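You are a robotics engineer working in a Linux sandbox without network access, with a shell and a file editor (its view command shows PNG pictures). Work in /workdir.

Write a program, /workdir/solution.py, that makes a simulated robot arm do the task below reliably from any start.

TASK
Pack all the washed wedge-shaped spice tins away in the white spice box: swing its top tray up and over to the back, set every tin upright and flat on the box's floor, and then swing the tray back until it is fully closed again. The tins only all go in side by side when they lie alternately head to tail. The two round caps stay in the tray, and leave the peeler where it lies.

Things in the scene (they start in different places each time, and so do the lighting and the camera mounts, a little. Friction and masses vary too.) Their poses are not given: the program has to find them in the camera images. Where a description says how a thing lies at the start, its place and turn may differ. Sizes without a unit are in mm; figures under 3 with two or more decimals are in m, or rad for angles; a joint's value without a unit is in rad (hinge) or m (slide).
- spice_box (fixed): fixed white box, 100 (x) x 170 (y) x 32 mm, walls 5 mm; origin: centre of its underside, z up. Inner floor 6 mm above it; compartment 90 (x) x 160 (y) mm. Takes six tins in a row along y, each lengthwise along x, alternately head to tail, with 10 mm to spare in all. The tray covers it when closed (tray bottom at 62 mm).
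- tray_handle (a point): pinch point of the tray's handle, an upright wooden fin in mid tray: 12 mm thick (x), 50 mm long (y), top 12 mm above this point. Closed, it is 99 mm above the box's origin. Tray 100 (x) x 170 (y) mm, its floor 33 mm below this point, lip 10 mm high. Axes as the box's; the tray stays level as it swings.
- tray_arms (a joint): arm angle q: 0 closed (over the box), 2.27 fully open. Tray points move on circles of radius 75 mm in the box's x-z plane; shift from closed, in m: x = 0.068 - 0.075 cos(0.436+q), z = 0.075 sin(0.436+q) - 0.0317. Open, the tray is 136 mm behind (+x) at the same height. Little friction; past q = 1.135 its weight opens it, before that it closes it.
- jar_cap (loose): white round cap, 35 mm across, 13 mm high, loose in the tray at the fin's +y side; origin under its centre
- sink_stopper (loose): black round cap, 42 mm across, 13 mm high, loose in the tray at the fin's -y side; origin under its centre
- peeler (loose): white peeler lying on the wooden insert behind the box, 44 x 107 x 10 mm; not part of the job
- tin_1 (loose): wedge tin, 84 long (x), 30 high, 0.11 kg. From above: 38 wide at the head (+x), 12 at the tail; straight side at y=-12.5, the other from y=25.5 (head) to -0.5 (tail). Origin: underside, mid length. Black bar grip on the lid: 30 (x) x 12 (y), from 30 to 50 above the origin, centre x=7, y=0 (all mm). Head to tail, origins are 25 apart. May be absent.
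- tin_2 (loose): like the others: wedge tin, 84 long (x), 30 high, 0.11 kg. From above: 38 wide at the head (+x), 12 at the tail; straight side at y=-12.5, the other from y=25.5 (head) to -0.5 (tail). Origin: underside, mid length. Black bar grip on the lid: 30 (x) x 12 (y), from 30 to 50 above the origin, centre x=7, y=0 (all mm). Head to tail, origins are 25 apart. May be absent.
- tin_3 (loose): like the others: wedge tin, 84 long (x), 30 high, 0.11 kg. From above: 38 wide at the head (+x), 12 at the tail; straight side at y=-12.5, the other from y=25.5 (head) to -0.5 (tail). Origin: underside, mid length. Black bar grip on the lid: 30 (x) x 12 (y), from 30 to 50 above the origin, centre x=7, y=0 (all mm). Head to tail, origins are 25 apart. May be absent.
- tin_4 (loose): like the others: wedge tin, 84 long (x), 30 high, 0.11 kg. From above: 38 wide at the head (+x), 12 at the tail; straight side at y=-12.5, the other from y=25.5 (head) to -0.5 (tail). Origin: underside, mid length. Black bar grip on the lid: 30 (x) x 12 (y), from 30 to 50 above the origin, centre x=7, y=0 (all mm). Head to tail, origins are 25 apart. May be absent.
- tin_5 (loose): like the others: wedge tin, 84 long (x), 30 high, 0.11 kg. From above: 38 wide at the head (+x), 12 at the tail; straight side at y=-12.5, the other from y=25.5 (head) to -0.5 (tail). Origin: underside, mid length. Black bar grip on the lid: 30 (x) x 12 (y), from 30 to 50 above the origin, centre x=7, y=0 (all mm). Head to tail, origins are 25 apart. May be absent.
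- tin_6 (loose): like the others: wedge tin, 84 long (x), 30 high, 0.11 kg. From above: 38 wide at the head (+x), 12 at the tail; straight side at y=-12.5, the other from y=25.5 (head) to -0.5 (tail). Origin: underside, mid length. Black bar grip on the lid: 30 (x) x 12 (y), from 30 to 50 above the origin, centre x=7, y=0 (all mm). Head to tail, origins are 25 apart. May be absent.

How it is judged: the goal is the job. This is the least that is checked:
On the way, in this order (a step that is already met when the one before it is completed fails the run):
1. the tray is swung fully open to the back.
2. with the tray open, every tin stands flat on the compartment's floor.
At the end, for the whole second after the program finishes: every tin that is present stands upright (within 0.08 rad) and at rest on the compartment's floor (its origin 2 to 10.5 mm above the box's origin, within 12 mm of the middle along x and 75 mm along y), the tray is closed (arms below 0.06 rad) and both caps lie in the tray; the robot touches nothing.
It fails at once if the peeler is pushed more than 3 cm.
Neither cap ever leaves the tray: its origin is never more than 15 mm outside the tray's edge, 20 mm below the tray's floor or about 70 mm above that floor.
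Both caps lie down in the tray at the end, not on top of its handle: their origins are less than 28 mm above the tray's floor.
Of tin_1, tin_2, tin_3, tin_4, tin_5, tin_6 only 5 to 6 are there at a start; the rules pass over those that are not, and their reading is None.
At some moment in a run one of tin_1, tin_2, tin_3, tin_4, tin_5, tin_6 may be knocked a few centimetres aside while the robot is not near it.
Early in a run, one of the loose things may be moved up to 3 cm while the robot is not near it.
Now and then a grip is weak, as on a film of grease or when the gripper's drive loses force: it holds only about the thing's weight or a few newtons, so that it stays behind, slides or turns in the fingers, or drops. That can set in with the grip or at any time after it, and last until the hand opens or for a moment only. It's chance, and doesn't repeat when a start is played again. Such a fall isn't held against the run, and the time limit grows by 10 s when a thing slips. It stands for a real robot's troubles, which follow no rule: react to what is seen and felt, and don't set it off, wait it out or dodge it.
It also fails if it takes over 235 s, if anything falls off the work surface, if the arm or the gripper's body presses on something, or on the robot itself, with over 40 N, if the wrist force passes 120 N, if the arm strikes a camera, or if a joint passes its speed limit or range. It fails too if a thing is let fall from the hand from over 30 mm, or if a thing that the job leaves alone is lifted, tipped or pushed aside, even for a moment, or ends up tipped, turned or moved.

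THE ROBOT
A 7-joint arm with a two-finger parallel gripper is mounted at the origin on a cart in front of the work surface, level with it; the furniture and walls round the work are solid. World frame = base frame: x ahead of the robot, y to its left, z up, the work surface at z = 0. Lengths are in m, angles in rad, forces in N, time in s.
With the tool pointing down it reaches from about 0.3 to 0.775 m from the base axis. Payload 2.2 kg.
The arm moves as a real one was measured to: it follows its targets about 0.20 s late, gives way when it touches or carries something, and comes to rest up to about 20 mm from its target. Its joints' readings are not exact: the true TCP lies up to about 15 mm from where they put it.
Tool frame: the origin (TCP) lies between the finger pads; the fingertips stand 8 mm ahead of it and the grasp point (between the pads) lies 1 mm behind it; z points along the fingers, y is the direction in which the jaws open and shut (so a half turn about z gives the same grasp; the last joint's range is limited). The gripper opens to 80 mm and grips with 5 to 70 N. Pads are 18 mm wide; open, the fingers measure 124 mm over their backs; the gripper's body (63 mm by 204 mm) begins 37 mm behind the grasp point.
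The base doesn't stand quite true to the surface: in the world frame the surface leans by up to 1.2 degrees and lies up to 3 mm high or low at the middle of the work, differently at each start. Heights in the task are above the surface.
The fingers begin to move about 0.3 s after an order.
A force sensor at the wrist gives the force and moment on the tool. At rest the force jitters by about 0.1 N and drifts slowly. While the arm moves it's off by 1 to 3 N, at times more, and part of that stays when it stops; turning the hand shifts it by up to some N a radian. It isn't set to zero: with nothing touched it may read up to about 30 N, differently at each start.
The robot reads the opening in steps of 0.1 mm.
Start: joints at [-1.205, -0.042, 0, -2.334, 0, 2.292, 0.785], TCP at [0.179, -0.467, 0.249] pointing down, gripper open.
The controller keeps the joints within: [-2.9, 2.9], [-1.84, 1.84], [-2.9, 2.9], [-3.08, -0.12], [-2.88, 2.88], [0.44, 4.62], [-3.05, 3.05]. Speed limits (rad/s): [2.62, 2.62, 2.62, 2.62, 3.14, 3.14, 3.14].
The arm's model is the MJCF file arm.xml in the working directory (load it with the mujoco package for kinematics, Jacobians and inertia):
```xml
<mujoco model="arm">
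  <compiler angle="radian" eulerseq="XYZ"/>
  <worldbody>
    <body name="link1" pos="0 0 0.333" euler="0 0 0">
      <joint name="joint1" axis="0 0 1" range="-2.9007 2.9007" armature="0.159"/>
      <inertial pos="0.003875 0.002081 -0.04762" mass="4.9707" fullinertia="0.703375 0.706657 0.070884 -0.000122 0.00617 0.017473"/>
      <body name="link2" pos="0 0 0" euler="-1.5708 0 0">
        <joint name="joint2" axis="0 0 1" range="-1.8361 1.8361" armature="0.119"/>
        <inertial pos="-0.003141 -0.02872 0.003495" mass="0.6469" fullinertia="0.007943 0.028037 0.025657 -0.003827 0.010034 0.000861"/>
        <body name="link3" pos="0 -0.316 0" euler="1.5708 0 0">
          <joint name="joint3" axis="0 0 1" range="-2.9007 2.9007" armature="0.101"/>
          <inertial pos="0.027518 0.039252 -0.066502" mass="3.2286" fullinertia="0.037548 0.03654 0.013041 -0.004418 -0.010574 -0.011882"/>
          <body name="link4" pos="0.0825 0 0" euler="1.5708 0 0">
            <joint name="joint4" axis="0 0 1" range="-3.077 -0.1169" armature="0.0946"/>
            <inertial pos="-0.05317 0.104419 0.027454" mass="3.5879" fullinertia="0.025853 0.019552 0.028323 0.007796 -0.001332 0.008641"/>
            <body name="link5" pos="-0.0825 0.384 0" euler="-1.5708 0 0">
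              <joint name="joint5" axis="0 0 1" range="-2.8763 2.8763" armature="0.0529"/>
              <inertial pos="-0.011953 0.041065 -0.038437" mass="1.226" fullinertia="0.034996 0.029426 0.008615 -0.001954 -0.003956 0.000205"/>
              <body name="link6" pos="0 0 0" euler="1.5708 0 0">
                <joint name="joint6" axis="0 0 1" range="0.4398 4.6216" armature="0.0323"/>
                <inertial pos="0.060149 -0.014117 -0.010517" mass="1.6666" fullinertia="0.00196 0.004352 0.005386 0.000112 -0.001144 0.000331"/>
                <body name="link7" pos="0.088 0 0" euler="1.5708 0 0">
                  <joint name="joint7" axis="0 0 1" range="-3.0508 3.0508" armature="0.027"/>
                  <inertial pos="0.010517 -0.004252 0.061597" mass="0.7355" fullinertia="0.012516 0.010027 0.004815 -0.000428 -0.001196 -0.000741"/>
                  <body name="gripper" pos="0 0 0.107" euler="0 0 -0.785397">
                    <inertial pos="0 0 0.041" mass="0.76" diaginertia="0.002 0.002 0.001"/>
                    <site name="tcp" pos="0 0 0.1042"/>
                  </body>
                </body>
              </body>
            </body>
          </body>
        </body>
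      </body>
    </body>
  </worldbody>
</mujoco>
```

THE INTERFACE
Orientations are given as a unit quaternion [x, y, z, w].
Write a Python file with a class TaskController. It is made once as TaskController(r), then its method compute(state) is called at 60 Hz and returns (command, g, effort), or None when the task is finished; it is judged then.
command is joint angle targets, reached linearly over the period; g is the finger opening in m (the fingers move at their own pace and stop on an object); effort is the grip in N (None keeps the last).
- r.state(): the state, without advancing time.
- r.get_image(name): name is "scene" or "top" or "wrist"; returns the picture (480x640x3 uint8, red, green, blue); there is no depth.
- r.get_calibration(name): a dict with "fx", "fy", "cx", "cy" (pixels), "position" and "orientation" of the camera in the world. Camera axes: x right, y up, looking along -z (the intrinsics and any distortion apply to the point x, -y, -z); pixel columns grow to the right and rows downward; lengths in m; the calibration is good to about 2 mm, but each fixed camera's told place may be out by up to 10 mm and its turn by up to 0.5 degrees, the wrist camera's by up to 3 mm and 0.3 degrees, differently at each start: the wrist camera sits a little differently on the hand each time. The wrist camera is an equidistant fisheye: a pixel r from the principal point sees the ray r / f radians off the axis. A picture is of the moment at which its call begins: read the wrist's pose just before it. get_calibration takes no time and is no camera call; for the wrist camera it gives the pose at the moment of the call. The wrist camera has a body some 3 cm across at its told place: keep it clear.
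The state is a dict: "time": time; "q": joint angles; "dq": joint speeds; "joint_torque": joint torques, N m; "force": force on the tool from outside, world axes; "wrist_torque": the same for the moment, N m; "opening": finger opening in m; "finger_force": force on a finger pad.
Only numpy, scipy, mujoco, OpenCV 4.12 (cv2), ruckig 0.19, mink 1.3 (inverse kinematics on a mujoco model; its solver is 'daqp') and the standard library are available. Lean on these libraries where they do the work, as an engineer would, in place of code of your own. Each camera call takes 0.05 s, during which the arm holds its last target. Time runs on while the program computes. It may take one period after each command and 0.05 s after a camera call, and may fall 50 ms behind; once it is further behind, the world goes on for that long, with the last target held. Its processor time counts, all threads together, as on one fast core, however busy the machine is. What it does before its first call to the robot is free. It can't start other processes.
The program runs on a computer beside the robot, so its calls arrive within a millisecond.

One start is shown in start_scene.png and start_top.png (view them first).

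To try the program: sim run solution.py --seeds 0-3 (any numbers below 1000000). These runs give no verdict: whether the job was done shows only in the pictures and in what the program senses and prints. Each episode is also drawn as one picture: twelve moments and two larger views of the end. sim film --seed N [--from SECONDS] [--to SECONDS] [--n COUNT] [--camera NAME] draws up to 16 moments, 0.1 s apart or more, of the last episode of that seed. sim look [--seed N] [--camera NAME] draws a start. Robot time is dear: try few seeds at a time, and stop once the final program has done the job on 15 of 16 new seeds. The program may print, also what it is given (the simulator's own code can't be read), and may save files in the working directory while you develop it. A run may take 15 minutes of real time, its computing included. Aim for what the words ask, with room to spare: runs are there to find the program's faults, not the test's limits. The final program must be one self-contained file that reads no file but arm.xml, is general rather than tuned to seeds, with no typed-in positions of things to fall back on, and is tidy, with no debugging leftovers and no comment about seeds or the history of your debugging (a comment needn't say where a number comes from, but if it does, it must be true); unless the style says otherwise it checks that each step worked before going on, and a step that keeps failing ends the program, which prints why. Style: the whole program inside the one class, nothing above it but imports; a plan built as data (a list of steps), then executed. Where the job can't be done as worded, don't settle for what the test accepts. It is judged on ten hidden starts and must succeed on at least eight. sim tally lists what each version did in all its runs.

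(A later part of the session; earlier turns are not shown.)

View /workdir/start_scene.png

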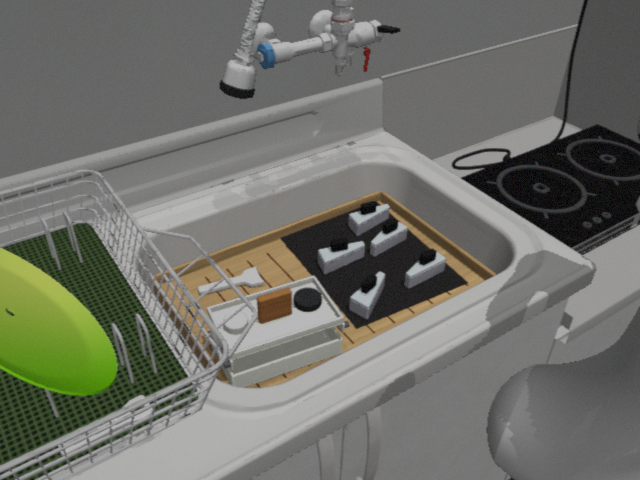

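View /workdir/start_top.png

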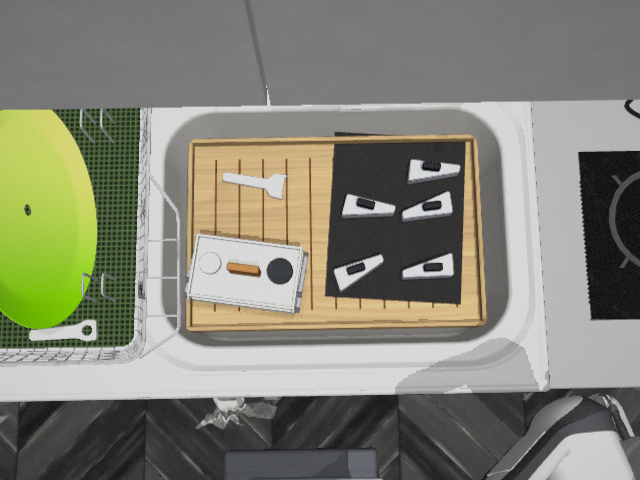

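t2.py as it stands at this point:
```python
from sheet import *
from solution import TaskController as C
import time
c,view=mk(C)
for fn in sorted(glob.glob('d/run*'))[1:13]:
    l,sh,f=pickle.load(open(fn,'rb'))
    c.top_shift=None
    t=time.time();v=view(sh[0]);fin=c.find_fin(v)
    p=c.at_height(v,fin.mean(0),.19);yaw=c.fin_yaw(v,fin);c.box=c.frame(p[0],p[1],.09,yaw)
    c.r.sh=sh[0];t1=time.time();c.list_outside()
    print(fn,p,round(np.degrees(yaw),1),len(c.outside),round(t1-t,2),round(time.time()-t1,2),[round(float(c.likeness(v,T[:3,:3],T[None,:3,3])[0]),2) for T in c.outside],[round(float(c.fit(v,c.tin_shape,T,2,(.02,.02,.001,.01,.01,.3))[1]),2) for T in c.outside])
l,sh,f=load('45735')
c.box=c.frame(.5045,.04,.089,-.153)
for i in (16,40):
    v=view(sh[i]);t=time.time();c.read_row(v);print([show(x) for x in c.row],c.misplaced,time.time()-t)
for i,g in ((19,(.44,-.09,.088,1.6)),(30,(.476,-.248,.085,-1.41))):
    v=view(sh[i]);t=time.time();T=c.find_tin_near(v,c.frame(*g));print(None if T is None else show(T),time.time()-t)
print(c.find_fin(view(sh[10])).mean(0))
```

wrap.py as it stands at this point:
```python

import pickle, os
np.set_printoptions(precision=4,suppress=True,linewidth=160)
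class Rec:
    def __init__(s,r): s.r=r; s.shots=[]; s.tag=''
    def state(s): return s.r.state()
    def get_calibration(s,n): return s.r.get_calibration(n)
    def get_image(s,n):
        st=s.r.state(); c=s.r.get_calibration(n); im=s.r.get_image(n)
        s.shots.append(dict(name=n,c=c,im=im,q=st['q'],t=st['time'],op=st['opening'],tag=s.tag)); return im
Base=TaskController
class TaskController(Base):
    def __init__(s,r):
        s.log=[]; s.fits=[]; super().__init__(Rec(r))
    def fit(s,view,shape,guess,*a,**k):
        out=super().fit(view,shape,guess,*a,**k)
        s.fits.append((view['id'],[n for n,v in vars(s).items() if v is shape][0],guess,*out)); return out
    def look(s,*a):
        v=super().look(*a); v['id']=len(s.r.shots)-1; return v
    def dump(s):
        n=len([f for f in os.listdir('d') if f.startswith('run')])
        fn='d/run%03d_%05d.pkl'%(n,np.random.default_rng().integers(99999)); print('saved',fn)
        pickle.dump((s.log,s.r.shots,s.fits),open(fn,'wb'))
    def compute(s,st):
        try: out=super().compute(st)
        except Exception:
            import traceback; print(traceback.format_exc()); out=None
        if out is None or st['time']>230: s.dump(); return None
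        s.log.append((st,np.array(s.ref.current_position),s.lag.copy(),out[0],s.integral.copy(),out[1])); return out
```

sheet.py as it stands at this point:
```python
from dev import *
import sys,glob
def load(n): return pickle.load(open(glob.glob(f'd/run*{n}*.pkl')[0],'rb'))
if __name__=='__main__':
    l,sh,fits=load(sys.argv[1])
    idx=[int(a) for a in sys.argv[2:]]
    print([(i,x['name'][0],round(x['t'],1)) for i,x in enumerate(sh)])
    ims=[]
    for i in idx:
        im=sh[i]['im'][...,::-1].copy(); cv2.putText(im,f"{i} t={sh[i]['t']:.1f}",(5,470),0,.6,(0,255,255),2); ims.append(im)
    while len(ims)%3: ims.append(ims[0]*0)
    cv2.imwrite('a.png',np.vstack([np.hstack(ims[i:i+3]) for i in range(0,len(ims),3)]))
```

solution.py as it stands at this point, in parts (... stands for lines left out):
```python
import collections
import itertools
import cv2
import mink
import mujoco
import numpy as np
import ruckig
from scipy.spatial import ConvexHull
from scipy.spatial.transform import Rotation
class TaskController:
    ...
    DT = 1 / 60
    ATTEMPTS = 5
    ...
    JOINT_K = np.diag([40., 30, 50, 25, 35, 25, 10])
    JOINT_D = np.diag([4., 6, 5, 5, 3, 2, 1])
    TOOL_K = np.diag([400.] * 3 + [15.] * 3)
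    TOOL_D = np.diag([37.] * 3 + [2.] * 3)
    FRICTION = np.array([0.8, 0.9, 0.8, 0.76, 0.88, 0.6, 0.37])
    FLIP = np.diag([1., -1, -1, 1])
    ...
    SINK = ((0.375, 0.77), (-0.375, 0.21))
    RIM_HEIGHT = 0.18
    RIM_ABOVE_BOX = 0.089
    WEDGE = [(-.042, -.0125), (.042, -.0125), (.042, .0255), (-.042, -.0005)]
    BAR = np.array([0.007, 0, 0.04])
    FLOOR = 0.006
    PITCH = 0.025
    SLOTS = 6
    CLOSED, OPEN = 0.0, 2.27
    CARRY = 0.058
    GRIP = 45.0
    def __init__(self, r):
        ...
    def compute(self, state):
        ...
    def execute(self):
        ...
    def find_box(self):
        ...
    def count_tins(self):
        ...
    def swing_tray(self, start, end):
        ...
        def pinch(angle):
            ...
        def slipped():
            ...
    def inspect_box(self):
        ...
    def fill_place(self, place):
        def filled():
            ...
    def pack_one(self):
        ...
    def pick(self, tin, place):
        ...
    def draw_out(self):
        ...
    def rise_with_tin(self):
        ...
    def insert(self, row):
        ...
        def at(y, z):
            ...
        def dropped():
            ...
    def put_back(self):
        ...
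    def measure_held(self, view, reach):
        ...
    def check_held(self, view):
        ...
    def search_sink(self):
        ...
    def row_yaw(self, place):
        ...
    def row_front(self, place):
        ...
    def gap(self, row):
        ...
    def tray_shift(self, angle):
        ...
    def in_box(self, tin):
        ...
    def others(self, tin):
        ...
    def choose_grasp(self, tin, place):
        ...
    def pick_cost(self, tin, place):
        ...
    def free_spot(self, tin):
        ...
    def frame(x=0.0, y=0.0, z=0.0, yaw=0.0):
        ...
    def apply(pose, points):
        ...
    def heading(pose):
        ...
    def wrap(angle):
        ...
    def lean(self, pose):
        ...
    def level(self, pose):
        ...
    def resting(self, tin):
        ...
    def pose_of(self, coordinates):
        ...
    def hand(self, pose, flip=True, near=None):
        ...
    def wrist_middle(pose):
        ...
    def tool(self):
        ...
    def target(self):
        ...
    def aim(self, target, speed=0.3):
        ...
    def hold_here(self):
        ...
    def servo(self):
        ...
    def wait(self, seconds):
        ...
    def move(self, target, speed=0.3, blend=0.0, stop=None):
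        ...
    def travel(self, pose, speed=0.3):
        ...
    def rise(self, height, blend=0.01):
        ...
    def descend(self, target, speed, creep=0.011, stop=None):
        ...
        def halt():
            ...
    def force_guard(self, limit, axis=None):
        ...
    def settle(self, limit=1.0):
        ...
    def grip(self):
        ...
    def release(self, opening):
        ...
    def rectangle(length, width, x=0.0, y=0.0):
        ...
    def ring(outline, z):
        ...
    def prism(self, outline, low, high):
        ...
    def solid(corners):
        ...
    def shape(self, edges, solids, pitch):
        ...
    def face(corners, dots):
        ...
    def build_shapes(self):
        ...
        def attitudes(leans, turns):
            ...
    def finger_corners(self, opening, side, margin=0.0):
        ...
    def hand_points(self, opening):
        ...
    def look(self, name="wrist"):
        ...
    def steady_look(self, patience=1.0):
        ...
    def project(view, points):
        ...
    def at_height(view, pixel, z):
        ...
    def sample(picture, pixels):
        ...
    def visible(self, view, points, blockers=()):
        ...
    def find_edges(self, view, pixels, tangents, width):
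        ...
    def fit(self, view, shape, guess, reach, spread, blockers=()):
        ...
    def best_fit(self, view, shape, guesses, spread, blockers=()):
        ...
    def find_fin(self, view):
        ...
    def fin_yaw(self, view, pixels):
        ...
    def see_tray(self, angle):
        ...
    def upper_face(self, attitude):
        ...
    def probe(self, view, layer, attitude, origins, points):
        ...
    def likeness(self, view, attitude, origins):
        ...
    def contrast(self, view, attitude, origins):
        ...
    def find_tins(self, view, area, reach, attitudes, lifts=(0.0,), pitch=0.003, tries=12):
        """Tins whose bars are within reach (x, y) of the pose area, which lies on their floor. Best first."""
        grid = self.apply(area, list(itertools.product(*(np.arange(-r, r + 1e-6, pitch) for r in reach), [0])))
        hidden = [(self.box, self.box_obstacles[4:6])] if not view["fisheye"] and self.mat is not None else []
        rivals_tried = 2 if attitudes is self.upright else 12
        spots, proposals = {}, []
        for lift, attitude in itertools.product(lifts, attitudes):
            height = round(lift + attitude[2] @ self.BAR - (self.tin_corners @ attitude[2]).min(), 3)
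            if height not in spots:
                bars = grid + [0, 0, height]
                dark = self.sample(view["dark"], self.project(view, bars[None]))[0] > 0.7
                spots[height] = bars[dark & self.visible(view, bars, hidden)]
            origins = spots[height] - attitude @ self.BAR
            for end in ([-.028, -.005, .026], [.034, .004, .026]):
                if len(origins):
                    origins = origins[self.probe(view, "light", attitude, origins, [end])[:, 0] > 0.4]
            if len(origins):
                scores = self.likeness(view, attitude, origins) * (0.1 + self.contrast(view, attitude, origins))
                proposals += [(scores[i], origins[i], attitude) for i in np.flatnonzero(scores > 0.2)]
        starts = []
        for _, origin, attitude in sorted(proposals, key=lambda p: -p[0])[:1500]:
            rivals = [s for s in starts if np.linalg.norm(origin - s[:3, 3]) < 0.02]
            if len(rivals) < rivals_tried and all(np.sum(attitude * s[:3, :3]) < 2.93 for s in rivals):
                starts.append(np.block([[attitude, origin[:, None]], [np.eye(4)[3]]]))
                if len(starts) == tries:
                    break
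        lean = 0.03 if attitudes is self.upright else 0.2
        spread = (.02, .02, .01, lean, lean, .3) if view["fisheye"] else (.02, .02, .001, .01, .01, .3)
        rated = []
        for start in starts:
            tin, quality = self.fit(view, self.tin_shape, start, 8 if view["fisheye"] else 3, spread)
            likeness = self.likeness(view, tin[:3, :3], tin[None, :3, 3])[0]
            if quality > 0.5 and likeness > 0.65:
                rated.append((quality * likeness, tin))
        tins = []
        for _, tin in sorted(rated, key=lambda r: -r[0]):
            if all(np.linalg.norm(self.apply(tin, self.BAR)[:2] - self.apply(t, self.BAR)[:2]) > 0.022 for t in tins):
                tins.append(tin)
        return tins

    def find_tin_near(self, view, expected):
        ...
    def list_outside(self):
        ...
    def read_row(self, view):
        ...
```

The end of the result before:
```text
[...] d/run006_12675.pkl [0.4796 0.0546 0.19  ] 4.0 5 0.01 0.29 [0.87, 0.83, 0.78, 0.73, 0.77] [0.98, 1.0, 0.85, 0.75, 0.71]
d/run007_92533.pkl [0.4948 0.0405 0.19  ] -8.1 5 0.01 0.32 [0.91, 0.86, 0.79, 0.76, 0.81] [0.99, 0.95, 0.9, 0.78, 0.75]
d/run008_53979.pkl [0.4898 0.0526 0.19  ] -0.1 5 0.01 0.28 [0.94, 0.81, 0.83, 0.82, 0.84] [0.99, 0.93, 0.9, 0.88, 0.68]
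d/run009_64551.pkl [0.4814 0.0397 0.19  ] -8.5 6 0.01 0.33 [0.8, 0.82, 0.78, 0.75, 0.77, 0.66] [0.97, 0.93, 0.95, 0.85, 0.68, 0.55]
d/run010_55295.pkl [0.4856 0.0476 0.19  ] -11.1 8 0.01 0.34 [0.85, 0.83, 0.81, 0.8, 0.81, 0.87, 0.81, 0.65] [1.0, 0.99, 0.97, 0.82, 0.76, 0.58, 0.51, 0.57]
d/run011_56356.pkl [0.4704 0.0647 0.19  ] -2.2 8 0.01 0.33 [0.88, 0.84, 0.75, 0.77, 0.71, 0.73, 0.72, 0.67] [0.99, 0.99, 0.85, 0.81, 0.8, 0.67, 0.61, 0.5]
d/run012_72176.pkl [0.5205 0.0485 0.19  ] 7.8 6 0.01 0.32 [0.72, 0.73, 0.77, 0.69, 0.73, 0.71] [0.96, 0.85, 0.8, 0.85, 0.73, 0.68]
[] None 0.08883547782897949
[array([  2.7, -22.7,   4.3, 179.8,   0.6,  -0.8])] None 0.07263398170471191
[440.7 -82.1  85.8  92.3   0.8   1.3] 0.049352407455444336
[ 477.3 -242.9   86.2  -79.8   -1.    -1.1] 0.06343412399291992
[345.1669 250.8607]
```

```bash
cd /workdir; python - <<'E'
s=open('solution.py').read()
def rep(a,b):
    global s
    assert s.count(a)==1,(s.count(a),a); s=s.replace(a,b)
rep('''            likeness = self.likeness(view, tin[:3, :3], tin[None, :3, 3])[0]
            if quality > 0.5 and likeness > 0.65:
                rated.append((quality * likeness, tin))
''','''            likeness, contrast = (rate(view, tin[:3, :3], tin[None, :3, 3])[0] for rate in (self.likeness, self.contrast))
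            if quality > 0.5 and likeness > 0.6:
                rated.append((quality * likeness * (0.3 + contrast), tin))
''')
rep('''            if all(np.linalg.norm(self.apply(tin, self.BAR)[:2] - self.apply(t, self.BAR)[:2]) > 0.022 for t in tins):
                tins.append(tin)
        return tins
''','''            if not any(self.overlap(tin, other) for other in tins):
                tins.append(tin)
        return tins

    def overlap(self, tin, other):
        """Whether two poses cannot both be tins, because one would reach into the other."""
        planes = self.tin_shape["solids"][0]
        points = self.apply(np.linalg.inv(other) @ tin, np.linspace((-.04, -.006, .015), (.04, .006, .015), 17))
        apart = np.linalg.norm(self.apply(tin, self.BAR)[:2] - self.apply(other, self.BAR)[:2])
        return apart < 0.02 or (points @ planes[:, :3].T + planes[:, 3]).max(axis=1).min() < 0
''')
open('solution.py','w').write(s)
s=open('t2.py').read().replace("c.likeness(","c.contrast(")
open('t2.py','w').write(s)
E
python t2.py
```

```text
d/run001_96800.pkl [0.4714 0.0338 0.19  ] 3.8 6 0.01 0.35 [0.82, 0.87, 0.83, 0.87, 0.89, 0.89] [0.97, 0.99, 0.98, 0.83, 0.83, 0.74]
d/run002_11675.pkl [0.4987 0.0458 0.19  ] -9.7 5 0.01 0.34 [0.83, 0.87, 0.88, 0.89, 0.89] [0.99, 0.96, 0.94, 0.85, 0.83]
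d/run003_71544.pkl [0.4925 0.0473 0.19  ] -7.7 5 0.01 0.33 [0.88, 0.9, 0.86, 0.9, 0.89] [0.94, 0.81, 0.75, 0.72, 0.63]
d/run004_72083.pkl [0.4859 0.048  0.19  ] -10.7 6 0.01 0.33 [0.9, 0.86, 0.88, 0.9, 0.89, 0.9] [0.98, 0.92, 0.86, 0.84, 0.76, 0.68]
d/run005_87430.pkl [0.4795 0.0246 0.19  ] -3.5 5 0.01 0.3 [0.85, 0.85, 0.87, 0.82, 0.87] [1.0, 1.0, 0.82, 0.71, 0.67]
d/run006_12675.pkl [0.4796 0.0546 0.19  ] 4.0 5 0.01 0.3 [0.81, 0.84, 0.88, 0.9, 0.9] [0.98, 1.0, 0.85, 0.75, 0.71]
d/run007_92533.pkl [0.4948 0.0405 0.19  ] -8.1 5 0.01 0.34 [0.87, 0.88, 0.89, 0.9, 0.89] [0.99, 0.95, 0.9, 0.78, 0.75]
d/run008_53979.pkl [0.4898 0.0526 0.19  ] -0.1 5 0.01 0.31 [0.86, 0.87, 0.88, 0.84, 0.88] [0.99, 0.93, 0.88, 0.9, 0.68]
d/run009_64551.pkl [0.4814 0.0397 0.19  ] -8.5 5 0.01 0.34 [0.87, 0.84, 0.82, 0.88, 0.88] [0.93, 0.97, 0.95, 0.85, 0.68]
d/run010_55295.pkl [0.4856 0.0476 0.19  ] -11.1 6 0.01 0.33 [0.82, 0.86, 0.89, 0.87, 0.89, 0.48] [1.0, 0.99, 0.97, 0.82, 0.76, 0.57]
d/run011_56356.pkl [0.4704 0.0647 0.19  ] -2.2 6 0.01 0.36 [0.85, 0.87, 0.89, 0.88, 0.9, 0.89] [0.99, 0.99, 0.85, 0.81, 0.8, 0.67]
d/run012_72176.pkl [0.5205 0.0485 0.19  ] 7.8 6 0.01 0.33 [0.87, 0.88, 0.87, 0.89, 0.86, 0.88] [0.96, 0.85, 0.8, 0.85, 0.73, 0.68]
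[] None 0.08696532249450684
[array([  2.7, -22.7,   4.3, 179.8,   0.6,  -0.8])] None 0.07645988464355469
[440.7 -82.1  85.8  92.3   0.8   1.3] 0.05329275131225586
[ 477.3 -242.9   86.2  -79.8   -1.    -1.1] 0.06718015670776367
[345.1669 250.8607]
```

```bash
cd /workdir; python - <<'E'
s=open('solution.py').read()
s=s.replace("if quality > 0.5 and likeness > 0.6:",'if likeness > 0.6 and (quality > 0.5 if view["fisheye"] else quality > 0.4 and contrast > 0.62):')
open('solution.py','w').write(s)
s=open('wrap.py').read()
s=s.replace("    def dump(s):","""    def inspect_box(s):
        r=yield from super().inspect_box()
        print('%.1f row'%s.state['time'],[(t[:3,3]*1000).round(1).tolist()+[round(float(np.degrees(s.wrap(2*s.heading(t))/2)),1)] for t in s.row],'out',len(s.outside),'mis',None if s.misplaced is None else show(np.linalg.inv(s.box)@s.misplaced),'box',show(s.box))
        return r
    def choose_grasp(s,*a):
        s.lastg=super().choose_grasp(*a); return s.lastg
    def draw_out(s):
        print('  %.1f held'%s.state['time'],show(s.FLIP@s.held),'clear %.1f'%(s.lastg[2]*1000),'h',s.lastg[0][2,3],'q7 %.2f'%s.state['q'][6]); yield from super().draw_out()
    def dump(s):""").replace("class Rec:","def show(P): return np.r_[P[:3,3]*1000,Rotation.from_matrix(P[:3,:3]).as_euler('ZYX',degrees=True)].round(1).tolist()\nclass Rec:")
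open('wrap.py','w').write(s)
E
cat solution.py wrap.py > w.py; sim run w.py --seeds 1-2
```

```text
seed 1: ran (149.12 s, 5.51 s of it while the program computed)
  peaks (forces smoothed over 0.04 s; joint_speed as a share of its limit): {'wrist_N': 11.73, 'joint_speed': 0.57}
  printed:
    14.4 row [] out 6 mis None box [504.9, 37.9, 89.4, -8.9, -0.1, -1.3]
      20.5 held [-1.1, 8.7, -45.7, -90.0, -0.4, -1.9] clear 20.7 h 0.046 q7 0.16
    28.5 row [[0.5, -9.3, 1.5, -0.5]] out 5 mis None box [505.0, 38.2, 89.2, -8.9, -0.1, -1.3]
      34.5 held [-0.6, -5.5, -45.0, 90.1, -0.1, 1.2] clear 25.8 h 0.046 q7 0.43
    44.7 row [[-2.8, 15.6, 4.5, -0.8], [-1.7, -10.0, 7.6, -0.3]] out 4 mis None box [505.0, 38.3, 89.2, -8.9, -0.1, -1.2]
      50.3 held [-1.7, 8.2, -45.5, -89.8, -1.2, -2.0] clear 17.6 h 0.046 q7 0.72
    60.6 row [[-3.3, 40.3, 4.2, -1.4], [-3.0, 16.3, 4.8, -0.2], [-0.7, -9.1, 4.2, -0.4]] out 3 mis None box [505.1, 38.1, 89.4, -8.9, -0.1, -1.2]
      68.2 held [-6.1, 1.3, -46.5, -0.2, -0.7, -0.1] clear 18.5 h 0.046 q7 -0.98
    77.8 row [[-3.2, 40.2, 4.2, -1.4], [-2.8, 16.0, 5.0, 0.5], [-1.7, -10.4, 8.1, 0.0]] out 3 mis None box [505.0, 38.0, 89.3, -9.0, -0.1, -1.2]
    77.8 s, fill place 4: the tin was out of reach lengthwise and is being moved
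      85.4 held [-6.2, 1.1, -45.7, -0.2, 0.3, -0.6] clear 24.8 h 0.046 q7 -1.01
    95.2 row [[-3.3, 40.1, 4.4, -1.5], [-3.0, 16.1, 5.0, -0.2], [-1.9, -10.6, 8.3, -0.1]] out 3 mis None box [505.1, 38.2, 88.9, -8.9, -0.1, -1.1]
    95.2 s, fill place 4: the tin was out of reach lengthwise and is being moved
      102.8 held [-6.1, 1.2, -46.0, -0.2, -0.3, -0.3] clear 25.5 h 0.046 q7 -1.00
    112.1 row [[-3.3, 40.2, 4.5, -1.6], [-3.0, 16.2, 5.3, -0.1], [-2.0, -10.4, 7.7, -0.0]] out 3 mis None box [505.1, 38.3, 88.9, -8.9, -0.1, -1.1]
    112.1 s, fill place 4: the tin was out of reach lengthwise and is being moved
      119.8 held [-6.4, 1.2, -45.9, -0.2, 0.0, -0.4] clear 25.2 h 0.046 q7 -1.00
    129.6 row [[-3.3, 40.2, 4.3, -1.5], [-3.0, 15.9, 5.2, 0.2], [-1.9, -10.4, 8.0, -0.0]] out 3 mis None box [505.1, 38.2, 89.0, -8.9, -0.1, -1.1]
    129.6 s, fill place 4: the tin was out of reach lengthwise and is being moved
      137.3 held [-5.9, 1.1, -45.9, -0.1, 0.2, -0.5] clear 25.2 h 0.046 q7 -0.98
    146.9 row [[-3.3, 40.2, 4.3, -1.5], [-3.0, 15.9, 5.2, 0.3], [-2.0, -10.4, 7.7, -0.0]] out 3 mis None box [505.1, 38.2, 89.0, -8.9, -0.1, -1.0]
    146.9 s, fill place 4: the tin was out of reach lengthwise and is being moved
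    Stopped: could not fill place 4 in 5 attempts: the tin was out of reach lengthwise and is being moved
    saved d/run013_42279.pkl
seed 2: stopped at 156.32 s: the program stopped with an error, or used up its computing time (156.32 s, 8.18 s of it while the program computed)
  peaks (forces smoothed over 0.04 s; joint_speed as a share of its limit): {'wrist_N': 6.71, 'joint_speed': 0.58}
  printed:
    Traceback (most recent call last):
      File "/workdir/w.py", line 1018, in compute
        if out is None or st['time']>230: s.dump(); return None
                                          ~~~~~~^^
      File "/workdir/w.py", line 1013, in dump
        pickle.dump((s.log,s.r.shots,s.fits),open(fn,'wb'))
        ~~~~~~~~~~~^^^^^^^^^^^^^^^^^^^^^^^^^^^^^^^^^^^^^^^^
    OSError: [Errno 27] File too large
    14.5 row [] out 5 mis None box [496.9, 38.9, 88.5, -7.3, -0.7, 0.0]
      20.4 held [-2.7, 5.6, -48.8, -90.0, -1.9, -4.8] clear 5.7 h 0.046 q7 0.46
    25.1 row [] out 5 mis None box [496.9, 38.7, 88.6, -7.3, -0.7, -0.0]
    25.1 s, fill place 1: the tin slipped from the fingers
      30.9 held [-1.5, 6.1, -46.3, -89.5, -2.2, -1.4] clear 4.1 h 0.046 q7 0.47
    39.5 row [] out 4 mis [-0.5, -9.0, -0.2, -179.9, -0.5, 0.5] box [497.0, 38.7, 88.8, -7.4, -0.7, -0.0]
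    39.5 s, fill place 1: the tin is not in its place in the row
      44.2 held [-1.4, 6.3, -45.4, -90.2, 0.1, -1.5] clear 6.7 h 0.046 q7 2.55
    51.0 row [] out 4 mis [0.8, -9.0, 1.2, 179.8, 0.6, 0.2] box [497.0, 38.8, 88.7, -7.3, -0.7, -0.1]
    51.0 s, fill place 1: the tin is not in its place in the row
      55.8 held [-1.7, 6.3, -45.6, -90.2, 0.2, -1.4] clear 7.0 h 0.046 q7 2.56
    58.4 row [[0.4, -9.4, 2.2, -0.5]] out 4 mis None box [496.9, 38.8, 88.6, -7.3, -0.7, -0.1]
      64.2 held [-0.5, -8.2, -44.9, 89.9, 0.2, 1.4] clear 20.8 h 0.046 q7 0.63
    74.4 row [[-0.0, 14.0, 6.7, -0.1], [0.2, -8.6, 5.0, -0.4]] out 3 mis None box [496.9, 38.6, 88.8, -7.3, -0.7, -0.1]
      80.0 held [-1.7, 5.9, -48.3, -89.5, -2.1, -1.5] clear 0.9 h 0.046 q7 0.43
    91.3 row [[-3.2, 39.6, 5.0, -0.2], [-2.4, 16.5, 6.5, 0.5], [-0.8, -9.0, 4.3, 0.9]] out 2 mis None box [496.9, 38.5, 88.9, -7.4, -0.7, -0.1]
      97.4 held [0.1, -8.0, -44.4, 89.8, -0.1, 1.9] clear 4.3 h 0.046 q7 -0.07
    108.0 row [[-3.8, 65.3, 4.7, -1.2], [-2.3, 40.7, 6.4, -0.4], [-2.8, 15.6, 6.5, 0.5], [-0.1, -9.5, 4.1, -0.8]] out 1 mis None box [497.2, 38.8, 88.3, -7.5, -0.7, -0.2]
      115.2 held [-7.4, 0.6, -46.3, 0.0, 0.3, 0.4] clear 2.9 h 0.046 q7 -1.08
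    125.4 row [[-3.7, 66.1, 5.4, 0.5], [-2.5, 40.8, 6.6, 0.7], [-2.8, 15.6, 6.6, 0.6], [0.1, -9.3, 4.7, -0.6]] out 1 mis None box [497.1, 38.8, 88.1, -7.5, -0.7, -0.2]
    125.4 s, fill place 5: the tin was out of reach lengthwise and is being moved
      134.4 held [-0.6, 6.2, -49.6, -90.0, -0.6, -1.2] clear 2.8 h 0.05 q7 -2.62
    146.5 row [[-3.6, 63.5, 5.6, 0.5], [-2.7, 41.0, 6.2, 0.3], [-2.8, 13.4, 6.5, 0.4], [-0.1, -10.8, 5.5, 0.1], [-0.2, -35.3, 4.0, -0.8]] out 0 mis None box [497.2, 38.5, 88.4, -7.5, -0.7, -0.3]
    Done: 5 tins packed and the tray closed
    saved d/run014_98809.pkl
seed 1 drawn, picture: /workdir/pics/film_17_1.png
seed 2 drawn, picture: /workdir/pics/film_17_2.png
2 run
```

```bash
cd /workdir; rm d/run014*; cat > ov.py <<'E'
from sheet import *
from solution import TaskController as C
c,view=mk(C)
def load(n):
    l,sh,f=pickle.load(open(glob.glob(f'd/run*{n}*.pkl')[0],'rb'))
    for s in sh:
        if s['im'].ndim<3: s['im']=cv2.imdecode(s['im'],1)
    return l,sh,f
if __name__=='__main__':
    l,sh,fits=load(sys.argv[1])
    ims=[]
    for tt in map(float,sys.argv[2:]):
        i=min((i for i in range(len(sh)) if sh[i]['name']==('wrist' if tt>0 else 'top')),key=lambda i:abs(sh[i]['t']-abs(tt)))
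        F=[f for f in fits if f[0]==i]; keep=[]
        for f in sorted(F,key=lambda f:-f[4]):
            if all(f[1]!=k[1] or np.linalg.norm(f[3][:3,3]-k[3][:3,3])>.018 for k in keep): keep.append(f)
        print(i,round(sh[i]['t'],1),[(f[1][:3],show(f[3]).tolist(),round(float(f[4]),2)) for f in keep])
        im=draw(c,view(sh[i]),[(getattr(c,f[1]),f[3]) for f in keep],2)[:900,200:1150].copy()
        cv2.putText(im,f"{i} t={sh[i]['t']:.1f}",(5,890),0,.8,(0,255,255),2); ims.append(im)
    while len(ims)%2: ims.append(ims[0]*0)
    cv2.imwrite('a.png',np.vstack([np.hstack(ims[i:i+2]) for i in range(0,len(ims),2)]))
E
python ov.py 42279 28.2 54.2 55.2 60.2; python sheet.py 42279 0
```

```bash
cd /workdir; python ov.py 42279 28.2 54.2 55.2 60.2 >/dev/null; sim film --seed 2 --from 19 --to 23 --n 12
```

View /workdir/a.png

View /workdir/pics/film_17_2.png

```text
13 28.3 [('box', [505.0, 38.2, 89.2, -8.9, -0.1, -1.3], 1.0), ('tin', [504.1, 29.0, 91.0, 170.6, 0.3, 1.1], 0.77), ('tin', [504.9, 62.6, 148.4, 86.1, 18.1, -88.6], 0.36)]
28 54.4 [('box', [503.5, 41.4, 88.6, -8.8, -0.1, -1.2], 0.79), ('tin', [496.4, -2.6, 129.6, 171.3, -0.1, 1.6], 0.74)]
28 54.4 [('box', [503.5, 41.4, 88.6, -8.8, -0.1, -1.2], 0.79), ('tin', [496.4, -2.6, 129.6, 171.3, -0.1, 1.6], 0.74)]
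29 60.4 [('box', [505.1, 38.1, 89.3, -8.9, -0.1, -1.2], 0.98), ('tin', [504.7, 54.8, 93.8, -9.1, 0.3, -0.7], 0.87), ('tin', [503.1, 29.4, 93.8, 170.7, 0.8, 0.3], 0.84), ('tin', [508.2, 78.5, 92.7, 169.7, -0.3, 1.5], 0.73)]
[(0, 't', 0.1), (1, 'w', 3.0), (2, 't', 3.4), (3, 'w', 4.7), (4, 'w', 12.9), (5, 'w', 14.2), (6, 't', 14.4), (7, 'w', 16.9), (8, 'w', 17.9), (9, 'w', 20.5), (10, 'w', 21.8), (11, 'w', 24.1), (12, 'w', 24.9), (13, 'w', 28.3), (14, 't', 28.5), (15, 'w', 30.9), (16, 'w', 32.0), (17, 'w', 34.5), (18, 'w', 35.7), (19, 'w', 37.8), (20, 'w', 38.6), (21, 'w', 44.5), (22, 't', 44.7), (23, 'w', 46.8), (24, 'w', 47.8), (25, 'w', 50.3), (26, 'w', 51.6), (27, 'w', 53.7), (28, 'w', 54.4), (29, 'w', 60.4), (30, 't', 60.6), (31, 'w', 62.9), (32, 'w', 65.7), (33, 'w', 68.2), (34, 'w', 77.6), (35, 't', 77.8), (36, 'w', 80.1), (37, 'w', 82.9), (38, 'w', 85.4), (39, 'w', 95.0), (40, 't', 95.2), (41, 'w', 97.5), (42, 'w', 100.3), (43, 'w', 102.8), (44, 'w', 111.9), (45, 't', 112.1), (46, 'w', 114.4), (47, 'w', 117.3), (48, 'w', 119.8), (49, 'w', 129.4), (50, 't', 129.6), (51, 'w', 131.9), (52, 'w', 134.8), (53, 'w', 137.3), (54, 'w', 146.7), (55, 't', 146.9)]
```

```text
picture: /workdir/pics/part_0_2.png
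```

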